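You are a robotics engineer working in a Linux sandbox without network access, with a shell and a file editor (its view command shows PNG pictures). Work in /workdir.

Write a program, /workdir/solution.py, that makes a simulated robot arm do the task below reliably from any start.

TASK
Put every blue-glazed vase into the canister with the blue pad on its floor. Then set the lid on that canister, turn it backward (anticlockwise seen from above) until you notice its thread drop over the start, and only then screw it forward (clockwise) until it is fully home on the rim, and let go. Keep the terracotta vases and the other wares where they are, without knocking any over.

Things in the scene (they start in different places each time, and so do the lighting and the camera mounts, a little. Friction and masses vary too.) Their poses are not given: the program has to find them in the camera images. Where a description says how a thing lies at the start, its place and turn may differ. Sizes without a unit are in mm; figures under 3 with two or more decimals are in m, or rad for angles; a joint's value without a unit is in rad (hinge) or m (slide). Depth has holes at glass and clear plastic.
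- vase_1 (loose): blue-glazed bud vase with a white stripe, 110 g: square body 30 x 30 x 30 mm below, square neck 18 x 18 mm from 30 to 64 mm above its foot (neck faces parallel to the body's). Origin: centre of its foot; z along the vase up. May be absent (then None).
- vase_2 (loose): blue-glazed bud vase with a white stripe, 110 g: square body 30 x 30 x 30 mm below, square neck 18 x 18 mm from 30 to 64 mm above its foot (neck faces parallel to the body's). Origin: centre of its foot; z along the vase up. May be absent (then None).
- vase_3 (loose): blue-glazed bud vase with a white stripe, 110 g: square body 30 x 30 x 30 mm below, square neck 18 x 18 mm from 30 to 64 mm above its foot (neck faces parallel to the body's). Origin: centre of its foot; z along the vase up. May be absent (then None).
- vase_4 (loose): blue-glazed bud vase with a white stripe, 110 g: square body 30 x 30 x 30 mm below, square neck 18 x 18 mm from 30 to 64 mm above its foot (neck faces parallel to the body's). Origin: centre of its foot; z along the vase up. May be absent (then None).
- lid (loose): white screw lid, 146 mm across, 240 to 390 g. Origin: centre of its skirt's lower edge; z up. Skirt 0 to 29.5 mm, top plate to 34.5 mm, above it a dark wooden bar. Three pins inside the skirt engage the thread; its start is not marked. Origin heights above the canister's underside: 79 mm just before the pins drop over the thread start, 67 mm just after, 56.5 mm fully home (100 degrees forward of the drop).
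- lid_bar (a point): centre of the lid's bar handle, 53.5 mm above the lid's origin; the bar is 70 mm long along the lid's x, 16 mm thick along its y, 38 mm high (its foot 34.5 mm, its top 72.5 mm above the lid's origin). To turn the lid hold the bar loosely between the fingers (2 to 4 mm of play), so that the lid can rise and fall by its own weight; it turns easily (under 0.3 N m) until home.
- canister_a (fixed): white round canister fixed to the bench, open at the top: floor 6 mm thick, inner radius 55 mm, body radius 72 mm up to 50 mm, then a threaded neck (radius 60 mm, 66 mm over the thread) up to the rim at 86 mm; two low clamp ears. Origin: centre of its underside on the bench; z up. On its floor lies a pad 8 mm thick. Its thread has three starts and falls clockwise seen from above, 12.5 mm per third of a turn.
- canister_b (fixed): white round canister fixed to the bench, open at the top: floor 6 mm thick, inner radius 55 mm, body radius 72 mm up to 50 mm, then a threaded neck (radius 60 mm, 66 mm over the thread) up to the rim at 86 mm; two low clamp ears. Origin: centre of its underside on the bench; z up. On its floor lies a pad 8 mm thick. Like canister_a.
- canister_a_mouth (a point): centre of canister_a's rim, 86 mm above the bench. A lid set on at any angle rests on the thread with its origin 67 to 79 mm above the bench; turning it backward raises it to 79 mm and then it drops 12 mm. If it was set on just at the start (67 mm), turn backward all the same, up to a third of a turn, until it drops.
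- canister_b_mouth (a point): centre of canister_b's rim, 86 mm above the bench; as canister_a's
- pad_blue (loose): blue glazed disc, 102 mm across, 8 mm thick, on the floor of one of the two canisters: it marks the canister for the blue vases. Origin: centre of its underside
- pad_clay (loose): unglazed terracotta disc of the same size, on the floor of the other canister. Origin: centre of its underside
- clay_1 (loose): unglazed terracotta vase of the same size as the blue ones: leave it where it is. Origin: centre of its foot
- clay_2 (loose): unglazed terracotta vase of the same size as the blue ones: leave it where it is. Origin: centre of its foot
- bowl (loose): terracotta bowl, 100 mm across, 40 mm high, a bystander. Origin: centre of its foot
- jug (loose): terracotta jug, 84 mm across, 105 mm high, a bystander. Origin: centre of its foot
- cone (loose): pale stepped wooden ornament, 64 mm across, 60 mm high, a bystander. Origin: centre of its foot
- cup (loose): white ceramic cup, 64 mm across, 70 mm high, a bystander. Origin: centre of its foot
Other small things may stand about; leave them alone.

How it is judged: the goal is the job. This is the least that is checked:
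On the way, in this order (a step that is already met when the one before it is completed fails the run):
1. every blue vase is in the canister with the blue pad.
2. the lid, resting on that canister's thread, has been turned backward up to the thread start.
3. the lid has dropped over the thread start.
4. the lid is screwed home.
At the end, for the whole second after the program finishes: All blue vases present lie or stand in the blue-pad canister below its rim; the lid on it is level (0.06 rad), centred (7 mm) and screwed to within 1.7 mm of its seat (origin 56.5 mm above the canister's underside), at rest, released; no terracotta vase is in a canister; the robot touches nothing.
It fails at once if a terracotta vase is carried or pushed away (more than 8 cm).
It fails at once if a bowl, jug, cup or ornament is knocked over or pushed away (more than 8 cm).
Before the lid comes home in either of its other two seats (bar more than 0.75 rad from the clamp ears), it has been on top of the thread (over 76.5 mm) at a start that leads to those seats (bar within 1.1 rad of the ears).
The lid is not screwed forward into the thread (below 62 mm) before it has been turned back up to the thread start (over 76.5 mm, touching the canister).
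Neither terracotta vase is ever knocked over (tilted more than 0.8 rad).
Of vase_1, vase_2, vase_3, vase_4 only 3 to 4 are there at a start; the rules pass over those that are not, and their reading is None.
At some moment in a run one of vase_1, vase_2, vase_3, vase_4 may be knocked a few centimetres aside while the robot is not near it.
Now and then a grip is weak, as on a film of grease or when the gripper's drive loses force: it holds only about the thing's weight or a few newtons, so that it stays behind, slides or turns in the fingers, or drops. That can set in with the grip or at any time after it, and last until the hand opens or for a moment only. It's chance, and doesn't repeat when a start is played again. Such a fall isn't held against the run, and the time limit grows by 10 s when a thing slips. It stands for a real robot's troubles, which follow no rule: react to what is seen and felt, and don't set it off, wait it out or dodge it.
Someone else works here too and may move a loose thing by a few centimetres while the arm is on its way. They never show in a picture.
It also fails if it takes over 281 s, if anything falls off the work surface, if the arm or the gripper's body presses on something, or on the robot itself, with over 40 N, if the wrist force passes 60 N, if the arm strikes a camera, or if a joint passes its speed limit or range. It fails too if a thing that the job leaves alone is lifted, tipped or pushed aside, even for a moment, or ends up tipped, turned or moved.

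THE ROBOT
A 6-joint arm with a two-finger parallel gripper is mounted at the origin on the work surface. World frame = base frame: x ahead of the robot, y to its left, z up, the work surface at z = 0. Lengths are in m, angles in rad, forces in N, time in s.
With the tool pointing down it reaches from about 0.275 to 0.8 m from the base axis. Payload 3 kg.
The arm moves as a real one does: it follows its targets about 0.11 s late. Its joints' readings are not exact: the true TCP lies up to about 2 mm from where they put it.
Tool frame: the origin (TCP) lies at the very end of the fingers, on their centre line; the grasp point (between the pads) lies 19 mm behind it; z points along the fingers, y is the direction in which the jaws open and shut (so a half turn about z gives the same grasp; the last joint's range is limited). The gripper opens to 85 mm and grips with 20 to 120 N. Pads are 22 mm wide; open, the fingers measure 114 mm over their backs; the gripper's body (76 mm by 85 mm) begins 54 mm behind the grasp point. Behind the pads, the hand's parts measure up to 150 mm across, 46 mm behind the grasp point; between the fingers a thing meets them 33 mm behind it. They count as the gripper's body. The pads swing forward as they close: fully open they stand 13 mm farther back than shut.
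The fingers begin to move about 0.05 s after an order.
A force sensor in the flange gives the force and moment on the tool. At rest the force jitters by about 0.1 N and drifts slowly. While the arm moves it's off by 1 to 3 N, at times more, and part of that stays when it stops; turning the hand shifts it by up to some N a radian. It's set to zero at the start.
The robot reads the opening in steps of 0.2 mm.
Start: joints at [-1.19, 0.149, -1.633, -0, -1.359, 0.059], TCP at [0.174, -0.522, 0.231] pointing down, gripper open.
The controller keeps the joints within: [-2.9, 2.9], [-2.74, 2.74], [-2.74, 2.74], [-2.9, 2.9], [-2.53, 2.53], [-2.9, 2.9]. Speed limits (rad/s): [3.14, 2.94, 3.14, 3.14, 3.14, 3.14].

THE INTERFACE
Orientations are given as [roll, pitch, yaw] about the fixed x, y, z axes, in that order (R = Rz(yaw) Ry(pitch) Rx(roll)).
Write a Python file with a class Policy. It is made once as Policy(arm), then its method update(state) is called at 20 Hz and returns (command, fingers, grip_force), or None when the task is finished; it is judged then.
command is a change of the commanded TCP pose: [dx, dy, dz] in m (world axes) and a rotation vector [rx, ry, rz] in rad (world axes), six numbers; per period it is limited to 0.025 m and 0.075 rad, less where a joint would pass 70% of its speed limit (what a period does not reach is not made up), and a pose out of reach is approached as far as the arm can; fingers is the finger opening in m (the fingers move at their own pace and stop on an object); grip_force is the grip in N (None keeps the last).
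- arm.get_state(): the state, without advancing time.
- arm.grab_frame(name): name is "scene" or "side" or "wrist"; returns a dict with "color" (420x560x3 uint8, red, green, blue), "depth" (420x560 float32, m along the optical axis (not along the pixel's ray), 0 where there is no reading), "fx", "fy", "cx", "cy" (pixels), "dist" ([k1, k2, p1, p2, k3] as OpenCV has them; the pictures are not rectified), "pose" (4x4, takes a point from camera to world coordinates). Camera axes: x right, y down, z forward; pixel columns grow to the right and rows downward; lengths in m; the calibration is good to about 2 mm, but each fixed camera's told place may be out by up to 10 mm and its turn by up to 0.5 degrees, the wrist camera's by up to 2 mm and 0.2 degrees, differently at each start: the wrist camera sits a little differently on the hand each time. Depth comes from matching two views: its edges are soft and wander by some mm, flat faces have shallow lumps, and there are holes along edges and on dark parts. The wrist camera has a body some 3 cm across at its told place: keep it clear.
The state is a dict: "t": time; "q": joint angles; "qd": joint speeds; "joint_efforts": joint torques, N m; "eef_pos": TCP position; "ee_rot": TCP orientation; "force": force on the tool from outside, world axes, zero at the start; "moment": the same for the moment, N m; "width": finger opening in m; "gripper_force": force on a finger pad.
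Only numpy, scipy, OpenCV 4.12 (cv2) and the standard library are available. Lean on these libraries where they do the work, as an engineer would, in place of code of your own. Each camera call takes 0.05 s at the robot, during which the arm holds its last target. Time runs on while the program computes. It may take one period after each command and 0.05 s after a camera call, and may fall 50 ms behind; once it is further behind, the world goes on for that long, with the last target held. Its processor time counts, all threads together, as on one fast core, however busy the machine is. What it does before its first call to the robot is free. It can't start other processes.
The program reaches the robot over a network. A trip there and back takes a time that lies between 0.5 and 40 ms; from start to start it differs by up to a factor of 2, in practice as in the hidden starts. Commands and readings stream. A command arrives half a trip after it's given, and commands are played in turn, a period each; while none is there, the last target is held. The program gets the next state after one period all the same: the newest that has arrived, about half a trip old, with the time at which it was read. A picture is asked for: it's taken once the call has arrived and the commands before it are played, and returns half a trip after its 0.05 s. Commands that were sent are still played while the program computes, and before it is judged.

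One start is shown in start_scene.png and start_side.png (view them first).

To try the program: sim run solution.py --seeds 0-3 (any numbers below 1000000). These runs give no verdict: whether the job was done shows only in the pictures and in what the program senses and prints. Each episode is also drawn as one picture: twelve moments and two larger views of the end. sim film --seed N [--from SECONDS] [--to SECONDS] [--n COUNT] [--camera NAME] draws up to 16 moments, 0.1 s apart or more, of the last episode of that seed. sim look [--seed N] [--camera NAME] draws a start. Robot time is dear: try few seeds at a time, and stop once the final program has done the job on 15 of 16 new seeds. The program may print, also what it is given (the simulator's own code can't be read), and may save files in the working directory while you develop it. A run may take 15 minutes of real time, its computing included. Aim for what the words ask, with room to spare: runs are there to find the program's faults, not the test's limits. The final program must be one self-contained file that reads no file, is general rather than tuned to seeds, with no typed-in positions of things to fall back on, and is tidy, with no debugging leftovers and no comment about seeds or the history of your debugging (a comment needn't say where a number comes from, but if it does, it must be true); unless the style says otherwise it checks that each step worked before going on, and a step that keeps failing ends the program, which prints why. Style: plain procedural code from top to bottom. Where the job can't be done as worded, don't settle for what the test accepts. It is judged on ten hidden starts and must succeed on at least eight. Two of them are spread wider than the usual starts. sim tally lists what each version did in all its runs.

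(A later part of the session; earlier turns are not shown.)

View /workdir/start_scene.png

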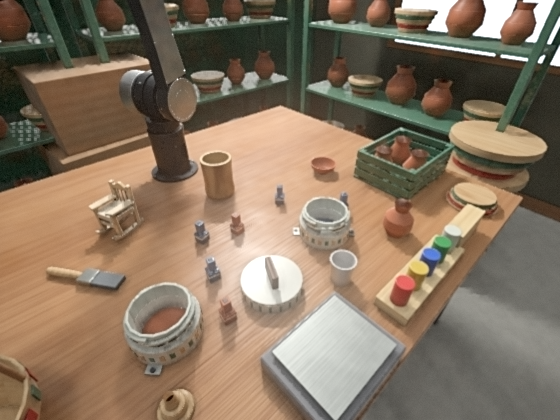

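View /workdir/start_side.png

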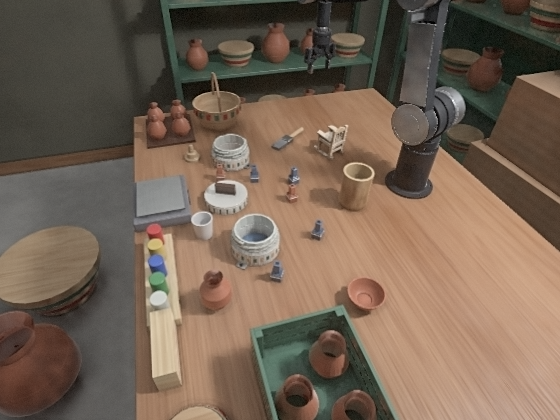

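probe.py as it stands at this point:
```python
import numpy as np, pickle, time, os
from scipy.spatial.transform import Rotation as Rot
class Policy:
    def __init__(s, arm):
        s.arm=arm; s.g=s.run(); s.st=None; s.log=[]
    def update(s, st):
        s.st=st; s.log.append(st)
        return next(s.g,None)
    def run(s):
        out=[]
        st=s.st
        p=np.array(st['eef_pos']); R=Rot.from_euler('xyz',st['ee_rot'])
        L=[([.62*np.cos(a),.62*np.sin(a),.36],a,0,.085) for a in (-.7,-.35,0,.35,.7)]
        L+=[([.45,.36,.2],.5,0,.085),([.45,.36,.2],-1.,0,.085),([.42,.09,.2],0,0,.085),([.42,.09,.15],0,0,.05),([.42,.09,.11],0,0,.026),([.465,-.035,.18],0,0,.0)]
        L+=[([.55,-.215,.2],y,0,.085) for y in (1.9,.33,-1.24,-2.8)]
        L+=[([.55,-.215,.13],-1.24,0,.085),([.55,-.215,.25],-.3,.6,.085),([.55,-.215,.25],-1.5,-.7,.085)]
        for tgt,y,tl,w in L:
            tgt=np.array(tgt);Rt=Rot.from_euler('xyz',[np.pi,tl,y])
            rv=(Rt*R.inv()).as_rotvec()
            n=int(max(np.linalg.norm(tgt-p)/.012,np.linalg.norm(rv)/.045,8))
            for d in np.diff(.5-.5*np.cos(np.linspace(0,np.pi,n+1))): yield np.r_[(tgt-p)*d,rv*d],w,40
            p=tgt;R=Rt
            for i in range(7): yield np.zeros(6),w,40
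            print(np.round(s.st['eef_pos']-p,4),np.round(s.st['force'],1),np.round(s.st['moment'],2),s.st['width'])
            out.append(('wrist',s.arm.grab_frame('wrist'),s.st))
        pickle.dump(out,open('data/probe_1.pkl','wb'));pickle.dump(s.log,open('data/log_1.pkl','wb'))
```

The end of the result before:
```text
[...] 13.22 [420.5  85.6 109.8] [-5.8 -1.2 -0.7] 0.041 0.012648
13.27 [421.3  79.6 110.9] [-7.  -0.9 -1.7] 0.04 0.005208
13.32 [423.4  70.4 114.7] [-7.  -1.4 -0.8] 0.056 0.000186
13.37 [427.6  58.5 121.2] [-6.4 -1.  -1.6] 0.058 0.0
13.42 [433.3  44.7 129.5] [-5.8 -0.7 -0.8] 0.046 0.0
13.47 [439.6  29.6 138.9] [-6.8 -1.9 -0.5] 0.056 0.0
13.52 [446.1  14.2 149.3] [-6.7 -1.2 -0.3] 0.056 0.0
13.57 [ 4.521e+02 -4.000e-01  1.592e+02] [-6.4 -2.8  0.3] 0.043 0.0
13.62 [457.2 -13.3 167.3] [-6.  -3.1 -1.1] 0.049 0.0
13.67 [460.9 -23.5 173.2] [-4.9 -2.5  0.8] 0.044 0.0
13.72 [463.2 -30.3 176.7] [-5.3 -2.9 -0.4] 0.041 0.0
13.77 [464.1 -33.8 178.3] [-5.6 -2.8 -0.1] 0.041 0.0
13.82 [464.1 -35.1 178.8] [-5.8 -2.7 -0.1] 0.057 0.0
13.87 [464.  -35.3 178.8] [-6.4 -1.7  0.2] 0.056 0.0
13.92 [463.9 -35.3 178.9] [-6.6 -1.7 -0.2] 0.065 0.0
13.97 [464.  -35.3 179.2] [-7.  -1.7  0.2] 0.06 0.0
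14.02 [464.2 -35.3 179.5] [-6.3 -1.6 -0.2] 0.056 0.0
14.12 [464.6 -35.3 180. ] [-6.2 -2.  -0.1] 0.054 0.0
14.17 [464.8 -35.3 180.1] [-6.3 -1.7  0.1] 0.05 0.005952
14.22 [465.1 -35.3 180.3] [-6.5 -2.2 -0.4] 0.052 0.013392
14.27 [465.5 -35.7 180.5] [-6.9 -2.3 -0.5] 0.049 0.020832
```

```bash
cd /workdir; cat > solution.py <<'E'
"""Pack the blue vases into the blue-pad canister and screw its lid home.

Everything is found with the wrist camera.  A hand pose is [x, y, z, yaw, tilt]: the jaw axis
stays level, and tilt leans the hand about it, toward the camera's side.  The steps are
generators that yield one command per period; `do_job` at the bottom calls them in order.
"""
from itertools import product
from types import SimpleNamespace

import cv2
import numpy as np
from scipy import ndimage
from scipy.optimize import least_squares
from scipy.spatial.transform import Rotation

PERIOD = 0.05
OPEN = 0.085
GRIP = 50.0
TRIES = 4

VASE_HEIGHT, BODY, NECK = 0.064, 0.030, 0.018
NECK_GRIP = 0.048                   # fingertips above the vase's foot
RELEASE_OPENING = 0.023             # as far as the fingers open inside the canister
SLOT = (0.0295, 0.008)              # one of four places that lie round the pad like a pinwheel

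RIM, INNER_RADIUS, PAD_TOP = 0.086, 0.055, 0.014
LID_RADIUS, PLATE, BAR_HEIGHT, BAR_WIDTH = 0.073, 0.0345, 0.038, 0.016
LID_TOP, LID_DROPPED, LID_HOME = 0.079, 0.067, 0.0565
LEAD = 0.0125 / np.radians(120)     # thread's fall per radian
BAR_GRIP = PLATE + 0.012            # fingertips above the lid's origin
LOOSE_OPENING = BAR_WIDTH + 0.003

CELL = 0.003                        # top view of the bench
GRID_ORIGIN, GRID_SHAPE = np.array([-0.15, -0.9]), (350, 600)
UP = np.array([0.0, 0.0, 1.0])


class JobFailed(Exception):
    """The job cannot be finished; the message says why."""


def note(bot, text):
    print(f"[{bot.state['t']:5.1f} s] {text}")


# ---------------------------------------------------------------- geometry

def rotation(pose):
    return Rotation.from_euler("xyz", [np.pi, pose[4], pose[3]])


def to_tool(points, pose):
    return (points - pose[:3]) @ rotation(pose).as_matrix()


def azimuth(point):
    return np.arctan2(point[1], point[0])


def radial(points, centre):
    return np.hypot(points[..., 0] - centre[0], points[..., 1] - centre[1])


def nearest_turn(angle, reference, period):
    """The angle, give or take whole periods, that is nearest to the reference."""
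    return angle + period * np.round((reference - angle) / period)


def raised(pose, height):
    return pose + [0, 0, height, 0, 0]


def backed_off(pose, distance):
    return np.r_[pose[:3] - distance * rotation(pose).apply(UP), pose[3:]]


def box_distance(points, centre, half):
    """Signed distance from points to an axis-aligned box."""
    over = np.abs(points - centre) - half
    return np.linalg.norm(np.maximum(over, 0), axis=-1) + np.minimum(over.max(axis=-1), 0)


def reachable(pose):
    """Whether the arm reaches the pose clear of its joint limits and of a straight wrist."""
    shoulder, upper_arm, forearm, hand = 0.283, 0.377, 0.504, 0.319
    wrist = backed_off(pose, hand)[:3] - shoulder * UP
    span, base = np.linalg.norm(wrist), azimuth(wrist)
    if not 0.3 < span < 0.86 or radial(wrist, (0, 0)) < 0.2:
        return False
    pitch = np.arccos(wrist[2] / span) + np.arccos(
        (span ** 2 + forearm ** 2 - upper_arm ** 2) / (2 * span * forearm))
    local = Rotation.from_euler("ZY", [base, pitch]).inv() * rotation(pose)
    swing, bend, roll = local.as_euler("ZYZ")
    roll = nearest_turn(roll + np.pi, base - pose[3], 2 * np.pi)
    return abs(swing) < 1.4 and 0.5 < bend < 2.35 and abs(roll) < 2.6


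def hand_clearance(obstacles, pose, opening):
    """Least distance from the obstacle points to the hand; -1 if the hand meets the bench."""
    jaw = opening / 2
    parts = (((-0.011, -jaw - 0.0145, -0.08), (0.011, jaw + 0.0145, 0.0)),      # fingers
             ((-0.019, -jaw - 0.033, -0.10), (0.019, jaw + 0.033, -0.042)),     # knuckles
             ((-0.019, -0.070, -0.12), (0.019, 0.070, -0.065)),                 # links
             ((-0.038, -0.043, -0.17), (0.038, 0.043, -0.073)),                 # body
             ((0.0, -0.025, -0.20), (0.095, 0.050, -0.125)),                    # camera
             ((-0.060, -0.075, -0.38), (0.060, 0.075, -0.17)))                  # wrist
    local, rise = to_tool(obstacles, pose), rotation(pose).as_matrix()[2]
    least = 1.0
    for low, high in np.array(parts):
        centre, half = (low + high) / 2, (high - low) / 2
        if pose[2] + rise @ centre - np.abs(rise) @ half < 0.002:
            return -1.0
        least = min(least, box_distance(local, centre, half).min(initial=1.0))
    return least


# ---------------------------------------------------------------- motion

def measured_pose(bot):
    _, tilt, yaw = bot.state["ee_rot"]
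    return np.r_[bot.state["eef_pos"], nearest_turn(yaw, bot.goal[3], 2 * np.pi), tilt]


def step(bot, pose, trim=0.0):
    """Command the pose for one period; `trim` shifts the arm's target without changing the goal."""
    turn = (rotation(pose) * rotation(bot.goal).inv()).as_rotvec()
    shift = pose[:3] - bot.goal[:3] + trim
    bot.goal = np.array(pose, float)
    yield np.r_[shift, turn], bot.opening, GRIP


def wait(bot, seconds):
    for _ in range(round(seconds / PERIOD)):
        yield from step(bot, bot.goal)


def settle(bot):
    """Let the arm come to rest and trim away what is left of its position error."""
    yield from wait(bot, 0.3)
    for _ in range(20):
        error = bot.goal[:3] - bot.state["eef_pos"]
        if np.abs(error).max() < 0.0003:
            return
        yield from step(bot, bot.goal, np.clip(0.15 * error, -0.003, 0.003))


def move(bot, pose, speed=0.25, stop=None):
    """Move smoothly along a line.  Returns False if `stop()` ended the move early."""
    start, change = bot.goal, pose - bot.goal
    length, angle = np.linalg.norm(change[:3]), np.linalg.norm(change[3:])
    duration = max(1.57 * length / (1.3 * speed), 1.57 * angle / 1.3,
                   np.sqrt(5 * length / 1.2), np.sqrt(5 * angle / 6.0), PERIOD)
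    count = int(np.ceil(duration / PERIOD))
    for share in 0.5 - 0.5 * np.cos(np.pi * np.arange(1, count + 1) / count):
        yield from step(bot, start + share * change)
        if stop and stop():
            return False
    return True


def feel_way(bot, pose, speed, limit):
    """Move until the pose is reached (True) or the force changes by `limit` newtons (False)."""
    rest = bot.state["force"]

    def touching():
        return np.linalg.norm(bot.state["force"] - rest) > limit

    if (yield from move(bot, pose, speed, touching)):
        yield from wait(bot, 0.15)
        if not touching():
            return True
    yield from step(bot, np.r_[bot.state["eef_pos"] + 0.0005 * UP, bot.goal[3:]])
    yield from wait(bot, 0.2)
    return False


def travel(bot, pose, hang=0.0, load_radius=0.0, stop=None):
    """Go up, across and down, with the hand and a load hanging `hang` below it clear of things."""
    start, along = bot.goal, pose[:2] - bot.goal[:2]
    share = np.clip((bot.points[:, :2] - start[:2]) @ along / (along @ along + 1e-9), 0, 1)
    aside = np.linalg.norm(bot.points[:, :2] - start[:2] - share[:, None] * along, axis=1)
    heights = bot.points[:, 2]
    safe = 0.022 + max(heights[aside < 0.11].max(initial=0.0),
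                       heights[aside < load_radius + 0.03].max(initial=0.0) + hang)
    waypoints = []
    if start[2] < safe:
        waypoints.append(raised(start, safe - start[2]))
    if pose[2] < safe:
        waypoints.append(raised(pose, safe - pose[2]))
    for waypoint in waypoints + [pose]:
        if not (yield from move(bot, waypoint, stop=stop)):
            return False
    return True


def set_fingers(bot, opening):
    """Order an opening, wait until the fingers stand still, and return their width."""
    bot.opening = opening
    yield from wait(bot, 0.2)
    for _ in range(30):
        before = bot.state["width"]
        yield from wait(bot, 0.1)
        if abs(bot.state["width"] - before) < 0.0003:
            break
    return bot.state["width"]


def let_go(bot, opening, retreat):
    yield from set_fingers(bot, opening)
    yield from move(bot, backed_off(bot.goal, retreat), 0.12)


# ---------------------------------------------------------------- camera and bench map

def snapshot(bot, stride=1):
    """One wrist picture as world points, without the smear along depth edges."""
    frame = bot.arm.grab_frame("wrist")
    depth, camera = frame["depth"], frame["pose"].copy()
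    lens = np.array([[frame["fx"], 0, frame["cx"]], [0, frame["fy"], frame["cy"]], [0, 0, 1]])
    if bot.rays is None:
        pixels = np.indices(depth.shape, np.float32)[::-1].reshape(2, -1).T
        rays = cv2.undistortPoints(pixels[:, None].copy(), lens, frame["dist"])
        bot.rays = np.dstack([rays.reshape(*depth.shape, 2), np.ones_like(depth)])
    camera[:3, 3] += rotation(bot.goal).apply(bot.camera_shift)
    kernel = np.ones((3, 3), np.uint8)
    spread = cv2.dilate(depth, kernel) - cv2.erode(np.where(depth > 0, depth, 9), kernel)
    keep = np.zeros(depth.shape, bool)
    keep[::stride, ::stride] = True
    keep &= (depth > 0) & (spread < 0.004 + 0.02 * depth)
    points = (bot.rays[keep] * depth[keep, None]) @ camera[:3, :3].T + camera[:3, 3]
    points[:, 2] -= bot.bench_level
    red, green, blue = frame["color"][keep].T.astype(np.float32)
    return SimpleNamespace(points=points, blue=(blue > 1.12 * red + 4) & (blue > green),
                           depth=depth, camera=camera, lens=lens, dist=frame["dist"])


def look(bot, stride=1):
    """Take a picture with the hand empty, renew the map, and return what stands on the bench."""
    view = snapshot(bot, stride)
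    near_bench = view.points[np.abs(view.points[:, 2]) < 0.006, 2]
    if len(near_bench) > 2000:
        level = np.median(near_bench[::7])
        bot.bench_level += level
        view.points[:, 2] -= level
    rows, columns, on_grid = grid_cells(view.points[::3])
    bot.seen[rows[on_grid], columns[on_grid]] = True
    standing = (view.points[:, 2] > 0.005) & (view.points[:, 2] < 0.3)
    points, blue = view.points[standing], view.blue[standing]
    local = to_tool(points, bot.goal)
    keep = box_distance(local, (0, 0, -0.1), (0.04, 0.085, 0.105)) > 0
    keep &= grid_cells(points)[2] & (radial(points, (0, 0)) > 0.13)
    points, blue = points[keep], blue[keep]

    # Forget old points that this picture sees, or sees through.
    old = (bot.points + bot.bench_level * UP - view.camera[:3, 3]) @ view.camera[:3, :3]
    rays = old[:, :2] / np.maximum(old[:, 2:], 1e-3)
    bend = 1 + view.dist[0] * np.minimum((rays ** 2).sum(axis=1, keepdims=True), 1)
    u, v = np.round(rays * bend * view.lens.diagonal()[:2] + view.lens[:2, 2]).astype(int).T
    stale = (u >= 0) & (u < view.depth.shape[1]) & (v >= 0) & (v < view.depth.shape[0])
    stale[stale] = view.depth[v[stale], u[stale]] > old[stale, 2] + 0.008
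    merged = np.vstack([points, bot.points[~stale]])
    voxels = np.floor(merged / 0.0025).astype(np.int64) @ [1 << 24, 1 << 12, 1]
    first = np.unique(voxels, return_index=True)[1]
    bot.points, bot.blue = merged[first], np.r_[blue, bot.blue[~stale]][first]
    return points, blue


def grid_cells(points):
    rows, columns = np.floor((points[:, :2] - GRID_ORIGIN) / CELL).astype(int).T
    on_grid = (rows >= 0) & (rows < GRID_SHAPE[0]) & (columns >= 0) & (columns < GRID_SHAPE[1])
    return rows, columns, on_grid


def cell_centre(cell):
    return GRID_ORIGIN + (np.asarray(cell) + 0.5) * CELL


def height_map(points):
    heights = np.zeros(GRID_SHAPE, np.float32)
    np.maximum.at(heights, grid_cells(points)[:2], points[:, 2].astype(np.float32))
    return heights


def ring_mean(image, inner, outer, weight=lambda x, y: 1.0):
    """For every cell, the mean of weight * image over a ring round it."""
    x, y = np.mgrid[-25:26, -25:26] * CELL
    ring = (np.hypot(x, y) >= inner) & (np.hypot(x, y) <= outer)
    return cv2.filter2D(image.astype(np.float64), -1, ring * weight(x, y) / ring.sum())


def look_from(bot, point, height, yaw=None, tilt=0.0, stride=1):
    """Take the empty hand to a pose above the point and look."""
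    if yaw is None:
        yaw = np.clip(bot.goal[3], azimuth(point) - 2.3, azimuth(point) + 2.3)
    yield from travel(bot, np.r_[point[:2], height, yaw, tilt])
    yield from wait(bot, 0.35)
    return look(bot, stride)


def survey(bot):
    """Sweep the camera over the bench in two arcs."""
    bot.opening = OPEN
    yield from move(bot, raised(bot.goal, 0.37 - bot.goal[2]))
    side = 1.0 if bot.goal[1] > 0 else -1.0
    arcs = [(0.46, a) for a in (0.9, 0.3, -0.3, -0.9)] + \
           [(0.66, a) for a in (-0.8, -0.4, 0.0, 0.4, 0.8)]
    for radius, angle in arcs:
        point = radius * np.array([np.cos(side * angle), np.sin(side * angle)])
        yield from look_from(bot, point, 0.37, side * angle, stride=1)


# ---------------------------------------------------------------- canister

def fit_circle(points, centre, radius):
    fit = least_squares(lambda c: radial(points, c) - c[2], [*centre[:2], radius],
                        loss="soft_l1", f_scale=0.001)
    return fit.x[:2], fit.x[2]


def locate_canister(bot):
    """Find the blue-pad canister.  Two opposite views of it also calibrate the camera's place."""
    rim = ring_mean(np.abs(height_map(bot.points) - RIM) < 0.008, 0.054, 0.061)
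    on_pad = bot.blue & (np.abs(bot.points[:, 2] - PAD_TOP) < 0.005)
    pad = ring_mean(height_map(bot.points[on_pad]) > 0, 0.0, 0.045)
    cell = np.unravel_index(np.argmax(rim * pad), GRID_SHAPE)
    if rim[cell] < 0.4 or pad[cell] < 0.2:
        raise JobFailed("no canister with a blue pad is in sight")
    centre, found = cell_centre(cell), []
    first = azimuth(centre) + np.pi / 2 * (1 if bot.goal[3] > azimuth(centre) else -1)
    for yaw in (first, 2 * azimuth(centre) - first):
        points, _ = yield from look_from(bot, centre, 0.19, yaw)
        points = points[(np.abs(points[:, 2] - RIM) < 0.003) & (radial(points, centre) < 0.07)]
        if len(points) < 500:
            raise JobFailed("the canister's rim does not show from close by")
        centre, _ = fit_circle(points, centre, INNER_RADIUS)
        found.append(centre)
    if np.linalg.norm(found[0] - found[1]) > 0.012:
        raise JobFailed("two views of the canister disagree")
    bot.camera_shift = rotation(bot.goal).inv().apply(np.r_[(found[0] - found[1]) / 2, 0])
    return np.mean(found, axis=0)


def inspect_canister(bot, canister):
    """Look straight down into the canister; return the number of vases and their points."""
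    yaw = np.clip(bot.goal[3], azimuth(canister) - 2.0, azimuth(canister) + 2.0)
    bot.opening = OPEN
    offset = -0.028 * np.array([np.cos(yaw), np.sin(yaw)])
    offset += 0.022 * np.array([-np.sin(yaw), np.cos(yaw)])
    points, _ = yield from look_from(bot, canister + offset, 0.19, yaw, tilt=-0.28)
    points = points[(radial(points, canister) < INNER_RADIUS - 0.004)
                    & (points[:, 2] > PAD_TOP + 0.012)]
    heights = height_map(points)
    tops, count = ndimage.label(heights > PAD_TOP + 0.054)
    standing = int(np.sum(np.bincount(tops.ravel(), minlength=count + 1)[1:] > 15))
    other_area = np.count_nonzero(heights) * CELL ** 2 - standing * (BODY + CELL / 2) ** 2
    lying = max(0, round(other_area / (BODY ** 2 + NECK * (VASE_HEIGHT - BODY))))
    return standing + lying, points


def choose_slot(canister, contents, count):
    """A free place [x, y, yaw] for a vase and the fingers that leaves room for more vases."""
    pitch, size = 0.0005, 321
    wall = INNER_RADIUS - np.hypot(*(np.indices((size, size)) - size // 2)) * pitch

    def room(points, outline, places):
        free = np.ones((size, size), np.uint8)
        free[tuple(np.round((points[:, :2] - canister) / pitch).astype(int).T + size // 2)] = 0
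        field = np.minimum(cv2.distanceTransform(free, cv2.DIST_L2, 5) * pitch, wall + 0.001)
        spots = (places[..., 0] + 1j * places[..., 1])[..., None] \
            + np.exp(1j * places[..., 2])[..., None] * outline
        return ndimage.map_coordinates(field, np.array([spots.real, spots.imag]) / pitch + size // 2,
                                       order=1).min(axis=-1)

    def clearance(places):
        square = np.array([x + 1j * y for x, y in product(np.linspace(-1, 1, 9), repeat=2)])
        fingers = 0.008 * square.real + 1j * (RELEASE_OPENING / 2 + 0.0145) * square.imag
        return np.minimum(room(contents, square * BODY / 2, places),
                          room(contents[contents[:, 2] > PAD_TOP + 0.040], fingers, places))

    yaws = np.radians(np.arange(0, 90, 2))[:, None] + np.arange(4) * np.pi / 2
    wheels = []
    for mirror in (1, -1):
        spots = (SLOT[0] + 1j * mirror * SLOT[1]) * np.exp(1j * yaws)
        wheels.append(np.stack([spots.real, spots.imag, yaws], axis=-1))
    wheels = np.concatenate(wheels)
    gaps = clearance(wheels)
    for wanted in range(max(4 - count, 1), 0, -1):
        best = np.sort(gaps, axis=1)[:, -wanted:]
        wheel = np.argmax(best[:, 0] + 0.01 * best.sum(axis=1))
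        if best[wheel, 0] > 0.003:
            return wheels[wheel, np.argmax(gaps[wheel])] + [*canister, 0]
    steps = np.arange(-0.036, 0.037, 0.002)
    places = np.array(list(product(steps, steps, np.radians(np.arange(0, 180, 10)))))
    gaps = clearance(places)
    if gaps.max() < 0.001:
        raise JobFailed("the vases in the canister leave no room for the next one")
    return places[np.argmax(gaps)] + [*canister, 0]


# ---------------------------------------------------------------- finding vases

def vase_distance(points, foot, turn):
    local = (points - foot) @ turn.as_matrix()
    return np.minimum(box_distance(local, (0, 0, BODY / 2), BODY / 2),
                      box_distance(local, (0, 0, VASE_HEIGHT / 2),
                                   (NECK / 2, NECK / 2, VASE_HEIGHT / 2)))


def fit_vase(points, foot, turn):
    """Refine a vase's pose on points of its surface."""
    points = points[::len(points) // 600 + 1]
    fit = least_squares(
        lambda x: vase_distance(points, foot + x[:3], Rotation.from_rotvec(x[3:]) * turn),
        np.zeros(6), loss="cauchy", f_scale=0.0015, x_scale=[1, 1, 1, 30, 30, 30],
        ftol=1e-4, gtol=None, max_nfev=25)
    return SimpleNamespace(foot=foot + fit.x[:3], turn=Rotation.from_rotvec(fit.x[3:]) * turn,
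                           cost=fit.cost)


def best_vase(points):
    """The vase, standing or lying, that best explains a cluster of points."""
    top = points[points[:, 2] > points[:, 2].max() - 0.006].mean(axis=0)
    middle = points.mean(axis=0)
    guesses = [(top - (VASE_HEIGHT - 0.002) * UP, Rotation.from_rotvec(yaw * UP))
               for yaw in np.radians([0, 22, 45, 68])]
    for yaw, lean in product(np.radians(np.arange(0, 360, 20)), np.radians([90, 60, 30])):
        turn = Rotation.from_euler("ZY", [yaw, lean])
        guesses.append((middle - turn.apply(0.028 * UP) - 0.009 * UP, turn))
    sample = points[::len(points) // 150 + 1]
    guesses.sort(key=lambda g: np.minimum(np.abs(vase_distance(sample, *g)), 0.006).mean())
    return min((fit_vase(points, *guess) for guess in guesses[:3]), key=lambda vase: vase.cost)


def find_vases(points, blue, canister):
    """Poses of the blue vases among the points, leaving out those that are down in the canister."""
    packed = (radial(points, canister) < INNER_RADIUS + 0.002) & (points[:, 2] < RIM - 0.03)
    candidates = points[blue & ~packed & (points[:, 2] < RIM + 0.09)]
    labels, count = ndimage.label(ndimage.binary_dilation(height_map(candidates) > 0))
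    labels = labels[grid_cells(candidates)[:2]]
    vases = []
    for label in range(1, count + 1):
        cluster = candidates[labels == label]
        for _ in range(4):
            if len(cluster) < 60 or cluster[:, 2].max() < 0.024:
                break
            seed = cluster[np.argmax(cluster[:, 2])]
            if radial(seed, canister) < INNER_RADIUS and seed[2] < RIM - 0.001:
                break
            close = np.linalg.norm(cluster - seed, axis=1) < 0.075
            vase = best_vase(cluster[close])
            nearby = points[vase_distance(points, vase.foot, vase.turn) < 0.003]
            if len(nearby) < 60:
                break
            vase = fit_vase(nearby, vase.foot, vase.turn)
            distance = vase_distance(cluster, vase.foot, vase.turn)
            along = (cluster[np.abs(distance) < 0.002] - vase.foot) @ vase.turn.apply(UP)
            if (len(along) > 0.6 * np.sum(distance < 0.012) and np.sum(along < BODY + 0.003) > 15
                    and np.sum(along > VASE_HEIGHT - 0.012) > 10):
                vases.append(vase)
                cluster = cluster[distance > 0.005]
            else:
                cluster = cluster[~close]
    return vases


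def neck_of(vase, height=NECK_GRIP):
    return vase.foot + vase.turn.apply(height * UP)


def find_vase_near(bot, view, point, canister):
    points, blue = view
    close = radial(points, point) < 0.11
    vases = find_vases(points[close], blue[close], canister)
    return min(vases, key=lambda vase: radial(neck_of(vase), point), default=None)


# ---------------------------------------------------------------- moving vases

def plan_vase_grasp(bot, vase):
    """The grasp on the neck with the most room, as (pose, opening), or None."""
    near = bot.points[radial(bot.points, vase.foot) < 0.4]
    obstacles = near[vase_distance(near, vase.foot, vase.turn) > 0.006]
    obstacles = obstacles[(radial(obstacles, vase.foot) < 0.09) | (obstacles[:, 2] > 0.05)][::2]
    *faces, axis = vase.turn.as_matrix().T
    flattest = min(abs(face[2]) for face in faces)
    best, best_score = None, -np.inf
    for face, half_turns in product(faces, range(-2, 3)):
        yaw = azimuth(face) + np.pi / 2 + half_turns * np.pi
        if abs(face[2]) > flattest + 0.3 or abs(yaw - azimuth(vase.foot)) > 2.5:
            continue
        lean = np.arctan2(axis @ [np.cos(yaw), np.sin(yaw), 0], axis[2])
        tilts = [0.0] if axis[2] > 0.985 else lean * np.array([1, 0.7, 0.5, 0.36, 0.25])
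        for tilt, height, opening in product(tilts, (NECK_GRIP, NECK_GRIP + 0.004), (0.036, 0.027)):
            pose = np.r_[neck_of(vase, height), yaw, tilt]
            pose = backed_off(pose, -0.006 * abs(np.sin(tilt - lean)))
            if abs(tilt) > 0.85 or abs(tilt - lean) > 1.25 or not reachable(pose):
                continue
            gap = hand_clearance(obstacles, pose, opening)
            score = (min(gap, 0.012) + 0.3 * opening - 0.8 * height
                     - 0.001 * abs(yaw - bot.goal[3]) - 0.004 * abs(tilt - lean))
            if gap > 0.001 and score > best_score:
                best, best_score = (pose, opening), score
    return best


def pick_vase(bot, vase, canister):
    """Grip a vase by its neck and lift it.  Returns its pose in the hand, or None."""
    bot.opening = 0.06
    plan = plan_vase_grasp(bot, vase)
    yaw = plan[0][3] if plan and not plan[0][4] else None
    view = yield from look_from(bot, neck_of(vase), max(0.16, neck_of(vase)[2] + 0.09), yaw)
    for _ in range(TRIES):
        # Come down in stages, and go on only if the vase is still where it was last seen.
        previous, vase = vase, find_vase_near(bot, view, neck_of(vase), canister)
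        plan = vase and plan_vase_grasp(bot, vase)
        if not plan:
            note(bot, "no room to grip the vase" if vase else "the vase is not where it was")
            return None
        grasp, opening = plan
        offset = to_tool(grasp[:3], bot.goal)
        if (np.hypot(*offset[:2]) < 0.004 and offset[2] < 0.045
                and np.abs(grasp[3:] - bot.goal[3:]).max() < 0.2):
            break
        bot.opening = opening
        above = backed_off(grasp, 0.07)
        if radial(above, bot.goal) > 0.01 or np.abs(above[3:] - bot.goal[3:]).max() > 0.2:
            yield from travel(bot, above)
        yield from settle(bot)
        if not (yield from feel_way(bot, backed_off(grasp, 0.034), 0.12, 10.0)):
            note(bot, "touched something above the vase")
            return None
        yield from settle(bot)
        view = look(bot)
    else:
        note(bot, "the vase does not stay in one place")
        return None

    yield from move(bot, backed_off(grasp, 0.025))
    if not (yield from feel_way(bot, grasp, 0.06, 8.0)):
        note(bot, "touched something beside the vase")
        yield from let_go(bot, opening, 0.05)
        return None
    yield from settle(bot)
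    width = yield from set_fingers(bot, 0.0)
    if abs(width - NECK) > 0.004:
        note(bot, f"the fingers closed to {width * 1000:.0f} mm, not on the neck")
        yield from let_go(bot, opening, 0.05)
        return None
    turn = rotation(grasp).inv() * vase.turn
    axis = turn.apply(UP)
    held = SimpleNamespace(foot=to_tool(vase.foot, grasp) * [1, 0, 1],
                           turn=Rotation.from_euler("y", np.arctan2(axis[0], axis[2])))
    if not grasp[4]:
        held = SimpleNamespace(foot=np.array([0, 0, grasp[2] - vase.foot[2]]),
                               turn=Rotation.from_euler("y", np.pi))
    keep = vase_distance(bot.points, vase.foot, vase.turn) > 0.006
    bot.points, bot.blue = bot.points[keep], bot.blue[keep]
    yield from move(bot, raised(grasp, 0.02), 0.08)
    yield from wait(bot, 0.25)
    held = vase_in_hand(bot, held)
    if not held:
        note(bot, "the vase stayed behind")
        yield from let_go(bot, opening, 0.05)
    return held


def vase_in_hand(bot, held):
    """Check the held vase by eye: its pose in the hand now, or None if it is not held."""
    if abs(bot.state["width"] - NECK) > 0.005:
        return None
    view = snapshot(bot)
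    points = to_tool(view.points[view.blue], measured_pose(bot))
    points = points[vase_distance(points, held.foot, held.turn) < 0.02]
    if len(points) < 200:
        return None
    seen = fit_vase(points, held.foot, held.turn)
    seen = fit_vase(points, seen.foot, seen.turn)
    if neck_of(seen, VASE_HEIGHT)[2] > -0.002:
        return None
    axis = seen.turn.apply(UP)
    seen.turn = Rotation.from_euler("y", np.arctan2(axis[0], axis[2]))
    seen.foot[1] = 0.0
    moved = np.linalg.norm(seen.foot - held.foot) > 0.003
    return seen if moved or (seen.turn * held.turn.inv()).magnitude() > 0.1 else held


def pose_to_stand(held, foot, yaw):
    """The hand pose that stands the held vase upright with its foot at the given point."""
    axis = held.turn.apply(UP)
    pose = np.r_[0, 0, 0, yaw, -np.arctan2(axis[0], -axis[2])]
    pose[:3] = foot - rotation(pose).apply(held.foot)
    return pose


def set_vase_down(bot, held, foot, yaw, lift, opening):
    """Carry the vase to `lift` above a place, check it, lower it and let go.

    Returns whether it was set down, and its pose in the hand if it is still held.
    """
    def dropped():
        return bot.state["width"] < NECK - 0.005

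    pose = pose_to_stand(held, foot, yaw)
    if (yield from travel(bot, raised(pose, lift), VASE_HEIGHT - 0.012, 0.025, dropped)):
        yield from settle(bot)
    held = vase_in_hand(bot, held)
    if not held:
        note(bot, "the vase slipped out of the fingers")
        yield from wait(bot, 0.5)
        return False, None
    planned, pose = pose, pose_to_stand(held, foot, yaw)
    if abs(pose[4] - planned[4]) > 0.15:
        note(bot, "the vase turned in the fingers")
        return False, held
    if np.any(pose != planned):
        yield from move(bot, raised(pose, lift))
        yield from settle(bot)
    if (yield from feel_way(bot, raised(pose, 0.008), 0.07, 7.0)):
        yield from settle(bot)
        yield from feel_way(bot, raised(pose, 0.0003), 0.012, 4.0)
    if bot.goal[2] > pose[2] + 0.006 and not dropped():
        note(bot, "the vase met something on its way down")
        yield from move(bot, raised(pose, lift), 0.1)
        return False, vase_in_hand(bot, held)
    yield from let_go(bot, opening, 0.045)
    return True, None


def stand_on_bench(bot, held):
    """Stand the held vase on a clear patch of bench, to be gripped afresh from above."""
    for _ in range(TRIES):
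        room = ndimage.distance_transform_edt(
            ndimage.binary_closing(bot.seen, iterations=2) & (height_map(bot.points) == 0)) * CELL
        spots = cell_centre(np.argwhere(room[::8, ::8] > 0.06) * 8)
        spots = spots[np.abs(radial(spots, (0, 0)) - 0.54) < 0.14]
        obstacles = bot.points[::5]
        for spot, turn in product(spots[np.argsort(radial(spots, bot.goal))],
                                  (0, 0.5, -0.5, 1.0, -1.0, 1.5, -1.5, 2.0, -2.0, 2.6, -2.6)):
            foot, yaw = np.r_[spot, 0.0], bot.goal[3] + turn
            pose = pose_to_stand(held, foot, yaw)
            if (reachable(pose) and reachable(raised(pose, 0.15))
                    and hand_clearance(obstacles, pose, 0.04) > 0.02):
                break
        else:
            raise JobFailed("there is no clear patch of bench to stand the vase on")
        _, held = yield from set_vase_down(bot, held, foot, yaw, 0.03, 0.04)
        if not held:
            return
    raise JobFailed("the vase cannot be stood on the bench")


def move_vase(bot, vase, canister, contents, count):
    """Take one vase into the canister, or, if it is not held upright, stand it up first."""
    held = yield from pick_vase(bot, vase, canister)
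    if held and abs(pose_to_stand(held, np.zeros(3), 0.0)[4]) < 0.15 \
            and contents[:, 2].max(initial=0.0) < RIM:
        slot = choose_slot(canister, contents, count)
        middle = azimuth(canister)
        yaw = nearest_turn(slot[2], np.clip(bot.goal[3], middle - 0.8, middle + 0.8), np.pi)
        done, held = yield from set_vase_down(bot, held, np.r_[slot[:2], PAD_TOP], yaw,
                                              RIM - PAD_TOP + 0.022, RELEASE_OPENING)
        if done:
            return
    if held:
        yield from stand_on_bench(bot, held)
    bot.opening = OPEN
    yield from look_from(bot, bot.goal, 0.3)


def pack_vases(bot, canister):
    """Move blue vases until a fresh survey shows none outside the canister."""
    packed, total, failures, fresh = 0, 3, 0, True
    while True:
        count, contents = yield from inspect_canister(bot, canister)
        vases = find_vases(bot.points, bot.blue, canister)
        note(bot, f"{count} blue vases in the canister, {len(vases)} outside")
        if fresh:
            total = max(total, min(count + len(vases), 4))
        if count > packed:
            packed, failures = count, 0
        if not vases and fresh and count >= total and contents[:, 2].max() < RIM:
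            return
        if failures > TRIES + 1:
            raise JobFailed(f"only {count} of {total} blue vases could be put into the canister")
        if vases:
            vases.sort(key=lambda vase: radial(vase.foot, canister))
            yield from move_vase(bot, vases[failures // 3 % len(vases)], canister, contents, count)
        else:
            yield from survey(bot)
        failures, fresh = failures + 1, not vases


# ---------------------------------------------------------------- lid

def find_lid(bot):
    """Where the map best shows a flat ring with a bar standing up in its middle, or None."""
    heights = cv2.morphologyEx(height_map(bot.points), cv2.MORPH_CLOSE, np.ones((3, 3), np.uint8))
    ring = (0.042, 0.064)
    filled = ring_mean(heights > 0, *ring) + 1e-6
    mean = ring_mean(heights, *ring) / filled
    spread = ring_mean(heights ** 2, *ring) / filled - mean ** 2
    for weight in (lambda x, y: x, lambda x, y: y):
        slope = ring_mean(heights, *ring, weight) - mean * ring_mean(heights > 0, *ring, weight)
        spread -= slope ** 2 / ((ring[0] ** 2 + ring[1] ** 2) / 4)
    misfit = np.sqrt(np.abs(spread)) + 0.5 * np.abs(heights - mean - BAR_HEIGHT) + 0.03 * (1 - filled)
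    cell = np.unravel_index(np.argmin(misfit), GRID_SHAPE)
    return np.r_[cell_centre(cell), mean[cell] - PLATE] if misfit[cell] < 0.012 else None


def fit_lid(points, guess):
    """The lid's origin, up axis and bar yaw from a close view, or None if it does not show."""
    points = points[radial(points, guess) < LID_RADIUS + 0.015] - guess - PLATE * UP
    ring = points[(np.abs(radial(points, (0, 0)) - 0.053) < 0.011) & (np.abs(points[:, 2]) < 0.03)]
    if len(ring) < 1000:
        return None
    ring = ring[::len(ring) // 1500 + 1]
    a, b, c = least_squares(lambda p: ring[:, :2] @ p[:2] + p[2] - ring[:, 2],
                            [0, 0, np.median(ring[:, 2])], loss="cauchy", f_scale=0.001).x
    normal = np.array([-a, -b, 1]) / np.linalg.norm([a, b, 1])
    turn = Rotation.align_vectors([normal], [UP])[0]
    local = (points - c * UP) @ turn.as_matrix()
    plate = local[np.abs(local[:, 2]) < 0.003]
    bar = local[(np.abs(local[:, 2] - BAR_HEIGHT) < 0.003) & (radial(local, (0, 0)) < 0.05)]
    if len(bar) < 100:
        return None
    sector = ((np.arctan2(plate[:, 1], plate[:, 0]) + np.pi) * 19).astype(int)
    edge = plate[[i for (i,) in ndimage.maximum_position(radial(plate, (0, 0)), sector,
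                                                         np.unique(sector))]]
    centre, radius = bar[:, :2].mean(axis=0), LID_RADIUS
    for band in (0.008, 0.003, 0.0015):
        near = edge[np.abs(radial(edge, centre) - radius) < band]
        if len(near) < 30:
            return None
        centre, radius = fit_circle(near, centre, radius)
    if abs(radius - LID_RADIUS) > 0.004:
        return None
    direction = np.linalg.eigh(np.cov(bar[:, :2].T))[1][:, 1]
    return SimpleNamespace(origin=guess + (PLATE + c) * UP + turn.apply(np.r_[centre, -PLATE]),
                           normal=normal, yaw=azimuth(turn.apply(np.r_[direction, 0])))


def see_lid(bot, point, height, yaw=None):
    """Look at the lid from above a point; returns its pose or None."""
    points, _ = yield from look_from(bot, point, height, yaw)
    guess = find_lid(bot)
    return None if guess is None else fit_lid(points, guess)


def locate_lid(bot):
    bot.opening = OPEN
    for attempt in range(TRIES):
        guess = find_lid(bot)
        if guess is not None:
            lid = yield from see_lid(bot, guess, guess[2] + 0.19)
            if lid:
                return lid
        if guess is None or attempt:
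            yield from survey(bot)
    raise JobFailed("the lid cannot be found")


def straddle_bar(bot, lid, yaw_wanted):
    """Bring the open fingers down on either side of the bar.  Returns the lid's pose or None."""
    for _ in range(TRIES):
        yaw = nearest_turn(lid.yaw, yaw_wanted, np.pi)
        tilt = np.arctan2(lid.normal @ [np.cos(yaw), np.sin(yaw), 0], lid.normal[2])
        grasp = np.r_[lid.origin + BAR_GRIP * lid.normal, yaw, tilt if abs(tilt) > 0.03 else 0.0]
        if radial(grasp, bot.goal) < 0.02 and to_tool(grasp[:3], bot.goal)[2] < 0.07 \
                and np.hypot(*to_tool(grasp[:3], bot.goal)[:2]) < 0.004:
            break
        yield from travel(bot, backed_off(grasp, 0.06))
        yield from settle(bot)
        points, _ = look(bot)
        guess = find_lid(bot)
        lid = None if guess is None else fit_lid(points, guess)
        if not lid:
            return None
    else:
        return None
    yield from set_fingers(bot, 0.045)
    if not (yield from feel_way(bot, grasp, 0.08, 8.0)):
        note(bot, "touched something on the way to the bar")
        yield from let_go(bot, 0.045, 0.06)
        return None
    yield from settle(bot)
    return lid


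def plate_in_view(bot, centre):
    """Points of the lid's top plate beside the hand, for a lid within reach of the fingers."""
    points = snapshot(bot, 4).points
    local = to_tool(points, bot.goal)
    return points[(radial(points, centre) < 0.062) & (local[:, 0] > 0.02)
                  & (np.abs(local[:, 1]) > 0.016) & (np.abs(local[:, 2] - 0.012) < 0.03)]


def lid_height(bot, centre):
    """Height of the origin of the lid under the hand, or NaN if it does not show."""
    plate = plate_in_view(bot, centre)
    return np.median(plate[:, 2]) - PLATE if len(plate) > 100 else np.nan


def lid_in_hand(bot):
    """The held lid's origin and up axis in the world, or None if it is not in the fingers."""
    if abs(bot.state["width"] - BAR_WIDTH) > 0.004:
        return None
    pose = measured_pose(bot)
    lid = fit_lid(snapshot(bot).points, backed_off(pose, -BAR_GRIP)[:3])
    return lid if lid and to_tool(lid.origin, pose)[2] < PLATE + BAR_HEIGHT - 0.008 else None


def on_thread(lid, canister):
    return (radial(lid.origin, canister) < 0.006 and lid.normal[2] > np.cos(0.08)
            and lid.origin[2] < LID_TOP + 0.003)


def set_lid_on(bot, lid, canister):
    """Carry the lid over the canister and lower it until it rests there."""
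    def dropped():
        return bot.state["width"] < BAR_WIDTH - 0.005

    yaw = azimuth(canister) - 0.4
    lid = yield from straddle_bar(bot, lid, azimuth(lid.origin) - 0.4)
    if not lid:
        return
    yield from set_fingers(bot, 0.0)
    keep = (radial(bot.points, lid.origin) > LID_RADIUS + 0.004) | (bot.points[:, 2] < lid.origin[2])
    bot.points, bot.blue = bot.points[keep], bot.blue[keep]
    yield from move(bot, raised(bot.goal, 0.025), 0.08)
    yield from wait(bot, 0.25)
    if not lid_in_hand(bot):
        note(bot, "the lid stayed behind")
        yield from let_go(bot, 0.045, 0.06)
        return
    hover = np.r_[canister, RIM + 0.022 + BAR_GRIP, yaw, 0.0]
    yield from travel(bot, hover, BAR_GRIP + 0.005, LID_RADIUS, dropped)
    for _ in range(TRIES):
        yield from settle(bot)
        lid = lid_in_hand(bot)
        if not lid:
            note(bot, "the lid slipped out of the fingers")
            yield from let_go(bot, 0.045, 0.06)
            return
        tilt = np.arctan2(lid.normal @ [np.cos(yaw), np.sin(yaw), 0], lid.normal[2])
        error = np.r_[canister, RIM + 0.008] - lid.origin
        if abs(tilt) < 0.025 and np.linalg.norm(error) < 0.001:
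            break
        if abs(tilt) < 0.025:
            yield from move(bot, bot.goal + [*error, 0, 0], 0.05)
        else:
            yield from move(bot, bot.goal - [0, 0, 0, 0, tilt], 0.05)
    yield from feel_way(bot, raised(bot.goal, LID_DROPPED - 0.001 - lid.origin[2]), 0.008, 5.0)
    yield from let_go(bot, 0.045, 0.06)


def turn_back(bot, canister):
    """Turn the loosely held lid backward until it is seen to climb the thread and drop."""
    start, lowest, highest = bot.goal[3], np.inf, -np.inf
    while azimuth(canister) - bot.goal[3] > -2.7:
        height = lid_height(bot, canister)
        if np.isnan(height):
            return False
        if height < highest - 0.007:
            if highest > LID_TOP - 0.003 and highest - lowest > 0.001:
                note(bot, f"the lid dropped from {highest * 1000:.1f} to {height * 1000:.1f} mm "
                          f"after {np.degrees(bot.goal[3] - start):.0f} degrees backward")
                return True
            lowest, highest = height, height
        lowest, highest = min(lowest, height), max(highest, height)
        if abs(bot.state["moment"][2] - bot.rest_moment) > 1.0:
            note(bot, "the lid jams when turned backward")
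            return False
        for _ in range(2):
            rise = np.clip(height + BAR_GRIP - bot.goal[2], -0.0003, 0.0003)
            yield from step(bot, bot.goal + [0, 0, rise, 0.022, 0])
    return False


def screw_forward(bot, canister):
    """Turn the loosely held lid forward until it is down and resists.  False if it is not down."""
    while azimuth(canister) - bot.goal[3] < 2.7:
        height = lid_height(bot, canister)
        if np.isnan(height):
            return False
        pace = 0.025 if height > LID_HOME + 0.002 else 0.008
        for _ in range(2):
            fall = np.clip(height + BAR_GRIP - bot.goal[2], -0.0006, 0.0003)
            yield from step(bot, bot.goal + [0, 0, fall, -pace, 0])
            torque = bot.state["moment"][2] - bot.rest_moment
            if torque > 0.7 or bot.state["width"] > LOOSE_OPENING + 0.003:
                note(bot, f"the lid resists with {torque:.2f} N m at {height * 1000:.1f} mm")
                yield from move(bot, bot.goal + [0, 0, 0, 0.08, 0])
                return torque > 0.7
    return False


def close_lid(bot, canister):
    """Set the lid on, turn it back over the thread start, screw it home and check it."""
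    started = tight = False
    for _ in range(2 * TRIES):
        lid = yield from locate_lid(bot)
        note(bot, f"the lid is {radial(lid.origin, canister) * 1000:.1f} mm from the canister's "
                  f"axis, {lid.origin[2] * 1000:.1f} mm high")
        if not on_thread(lid, canister):
            started = tight = False
            yield from set_lid_on(bot, lid, canister)
            continue
        if started and tight and lid.origin[2] < LID_HOME + 0.0012:
            return
        started = started and lid.origin[2] < LID_DROPPED - 0.003
        if not (yield from straddle_bar(bot, lid, azimuth(canister) + (1.0 if started else -0.4))):
            continue
        yield from move(bot, np.r_[canister, bot.goal[2:4], 0.0], 0.02)
        yield from set_fingers(bot, LOOSE_OPENING)
        bot.rest_moment = bot.state["moment"][2]
        if not started:
            started = yield from turn_back(bot, canister)
        if started:
            tight = yield from screw_forward(bot, canister)
        yield from let_go(bot, 0.045, 0.06)
    raise JobFailed("the lid could not be screwed home")


# ---------------------------------------------------------------- the job

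def do_job(bot):
    _, tilt, yaw = bot.state["ee_rot"]
    bot.goal = np.r_[bot.state["eef_pos"], yaw, tilt]
    try:
        yield from survey(bot)
        canister = yield from locate_canister(bot)
        yield from pack_vases(bot, canister)
        yield from close_lid(bot, canister)
        note(bot, "done: the vases are packed and the lid is home")
    except JobFailed as reason:
        note(bot, f"giving up: {reason}")


class Policy:
    def __init__(self, arm):
        self.bot = SimpleNamespace(
            arm=arm, state=None, goal=None, opening=OPEN, rest_moment=0.0,
            rays=None, camera_shift=np.zeros(3), bench_level=0.0,
            points=np.zeros((0, 3)), blue=np.zeros(0, bool), seen=np.zeros(GRID_SHAPE, bool))
        self.steps = do_job(self.bot)

    def update(self, state):
        self.bot.state = state
        return next(self.steps, None)
E
cat > off.py <<'E'
import pickle,time,numpy as np,solution as S
from types import SimpleNamespace as NS
np.set_printoptions(precision=2,suppress=True,linewidth=150)
o=pickle.load(open('data/probe_1.pkl','rb'))
cur={}
bot=S.Policy(NS(grab_frame=lambda n:cur['f'])).bot
def lk(i):
    n,cur['f'],st=o[i];bot.state=st;bot.goal=np.r_[st['eef_pos'],st['ee_rot'][2],st['ee_rot'][1]]
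    t=time.process_time();v=S.look(bot);print('look',i,round(time.process_time()-t,3),len(bot.points),S.reachable(bot.goal));return v
def pv(vs):
    for v in vs: print('  vase',v.foot*1e3,S.neck_of(v)*1e3,v.turn.apply(S.UP),np.degrees(S.azimuth(v.turn.apply([1,0,0])))%90)
for i in range(5): lk(i)
can=np.array([.5555,-.2204])
t=time.process_time();pv(S.find_vases(bot.points,bot.blue,can));print(time.process_time()-t)
t=time.process_time();g=S.find_lid(bot);print(g,time.process_time()-t)
for i in (5,6):
    v=lk(i);l=S.fit_lid(v[0],S.find_lid(bot));print(l.origin*1e3,l.normal*1e3,np.degrees(l.yaw))
for i in (7,8,9,10):
    v=lk(i);t=time.process_time();vs=S.find_vases(*v,can);pv(vs);print(time.process_time()-t)
t=time.process_time();print(S.plan_vase_grasp(bot,vs[0]),time.process_time()-t)
t=time.process_time();print(S.choose_slot(can,np.zeros((0,3)),0),time.process_time()-t)
E
OMP_NUM_THREADS=1 python3 off.py
```

```text
look 0 0.065 11794 True
look 1 0.024 22045 True
look 2 0.025 33365 True
look 3 0.029 47730 True
look 4 0.028 56135 True
  vase [430.81  86.82  -0.14] [429.28  87.34  47.83] [-0.03  0.01  1.  ] 76.14401638060374
  vase [471.63 -43.     0.37] [471.76 -40.13  48.28] [0.   0.06 1.  ] 80.53809357083412
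  vase [643.89 187.57  -0.41] [644.21 188.26  47.59] [0.01 0.01 1.  ] 57.09256776278335
  vase [662.01 -97.52   0.05] [659.64 -95.22  47.94] [-0.05  0.05  1.  ] 70.35073900208126
0.22816224000000007
[0.46 0.36 0.  ] 0.06627865999999993
look 5 0.035 57882 True
[459.29 353.29   0.03] [  5.36  -0.36 999.99] 157.66893693172688
look 6 0.037 60167 True
[459.09 355.41  -0.14] [  1.7   -4.15 999.99] 157.41872038135827
look 7 0.025 61825 True
  vase [430.41  88.26   0.26] [430.27  89.35  48.24] [-0.    0.02  1.  ] 71.67769328328714
  vase [470.07 -41.71  -0.46] [472.18 -41.22  47.49] [0.04 0.01 1.  ] 76.4873484554416
0.09710674000000008
look 8 0.026 62105 True
  vase [429.7   86.89   0.45] [430.11  85.64  48.43] [ 0.01 -0.03  1.  ] 72.49814743649304
  vase [471.83 -40.99  -0.37] [470.51 -41.34  47.61] [-0.03 -0.01  1.  ] 77.23925196560138
0.1039680300000001
look 9 0.027 62262 True
  vase [430.05  86.7    0.63] [430.07  85.62  48.62] [ 0.   -0.02  1.  ] 74.11930788928048
  vase [471.35 -41.8   -0.26] [471.01 -41.83  47.74] [-0.01 -0.    1.  ] 76.10057591458461
0.09204616999999993
look 10 0.03 63962 True
  vase [472.31 -41.77   0.34] [471.7  -43.46  48.31] [-0.01 -0.04  1.  ] 77.21261136825716
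0.1268015600000001
(array([ 0.47, -0.04,  0.05, -0.22,  0.  ]), 0.036) 0.046132770000000045
[ 0.53 -0.21  3.14] 0.004772189999999954
```

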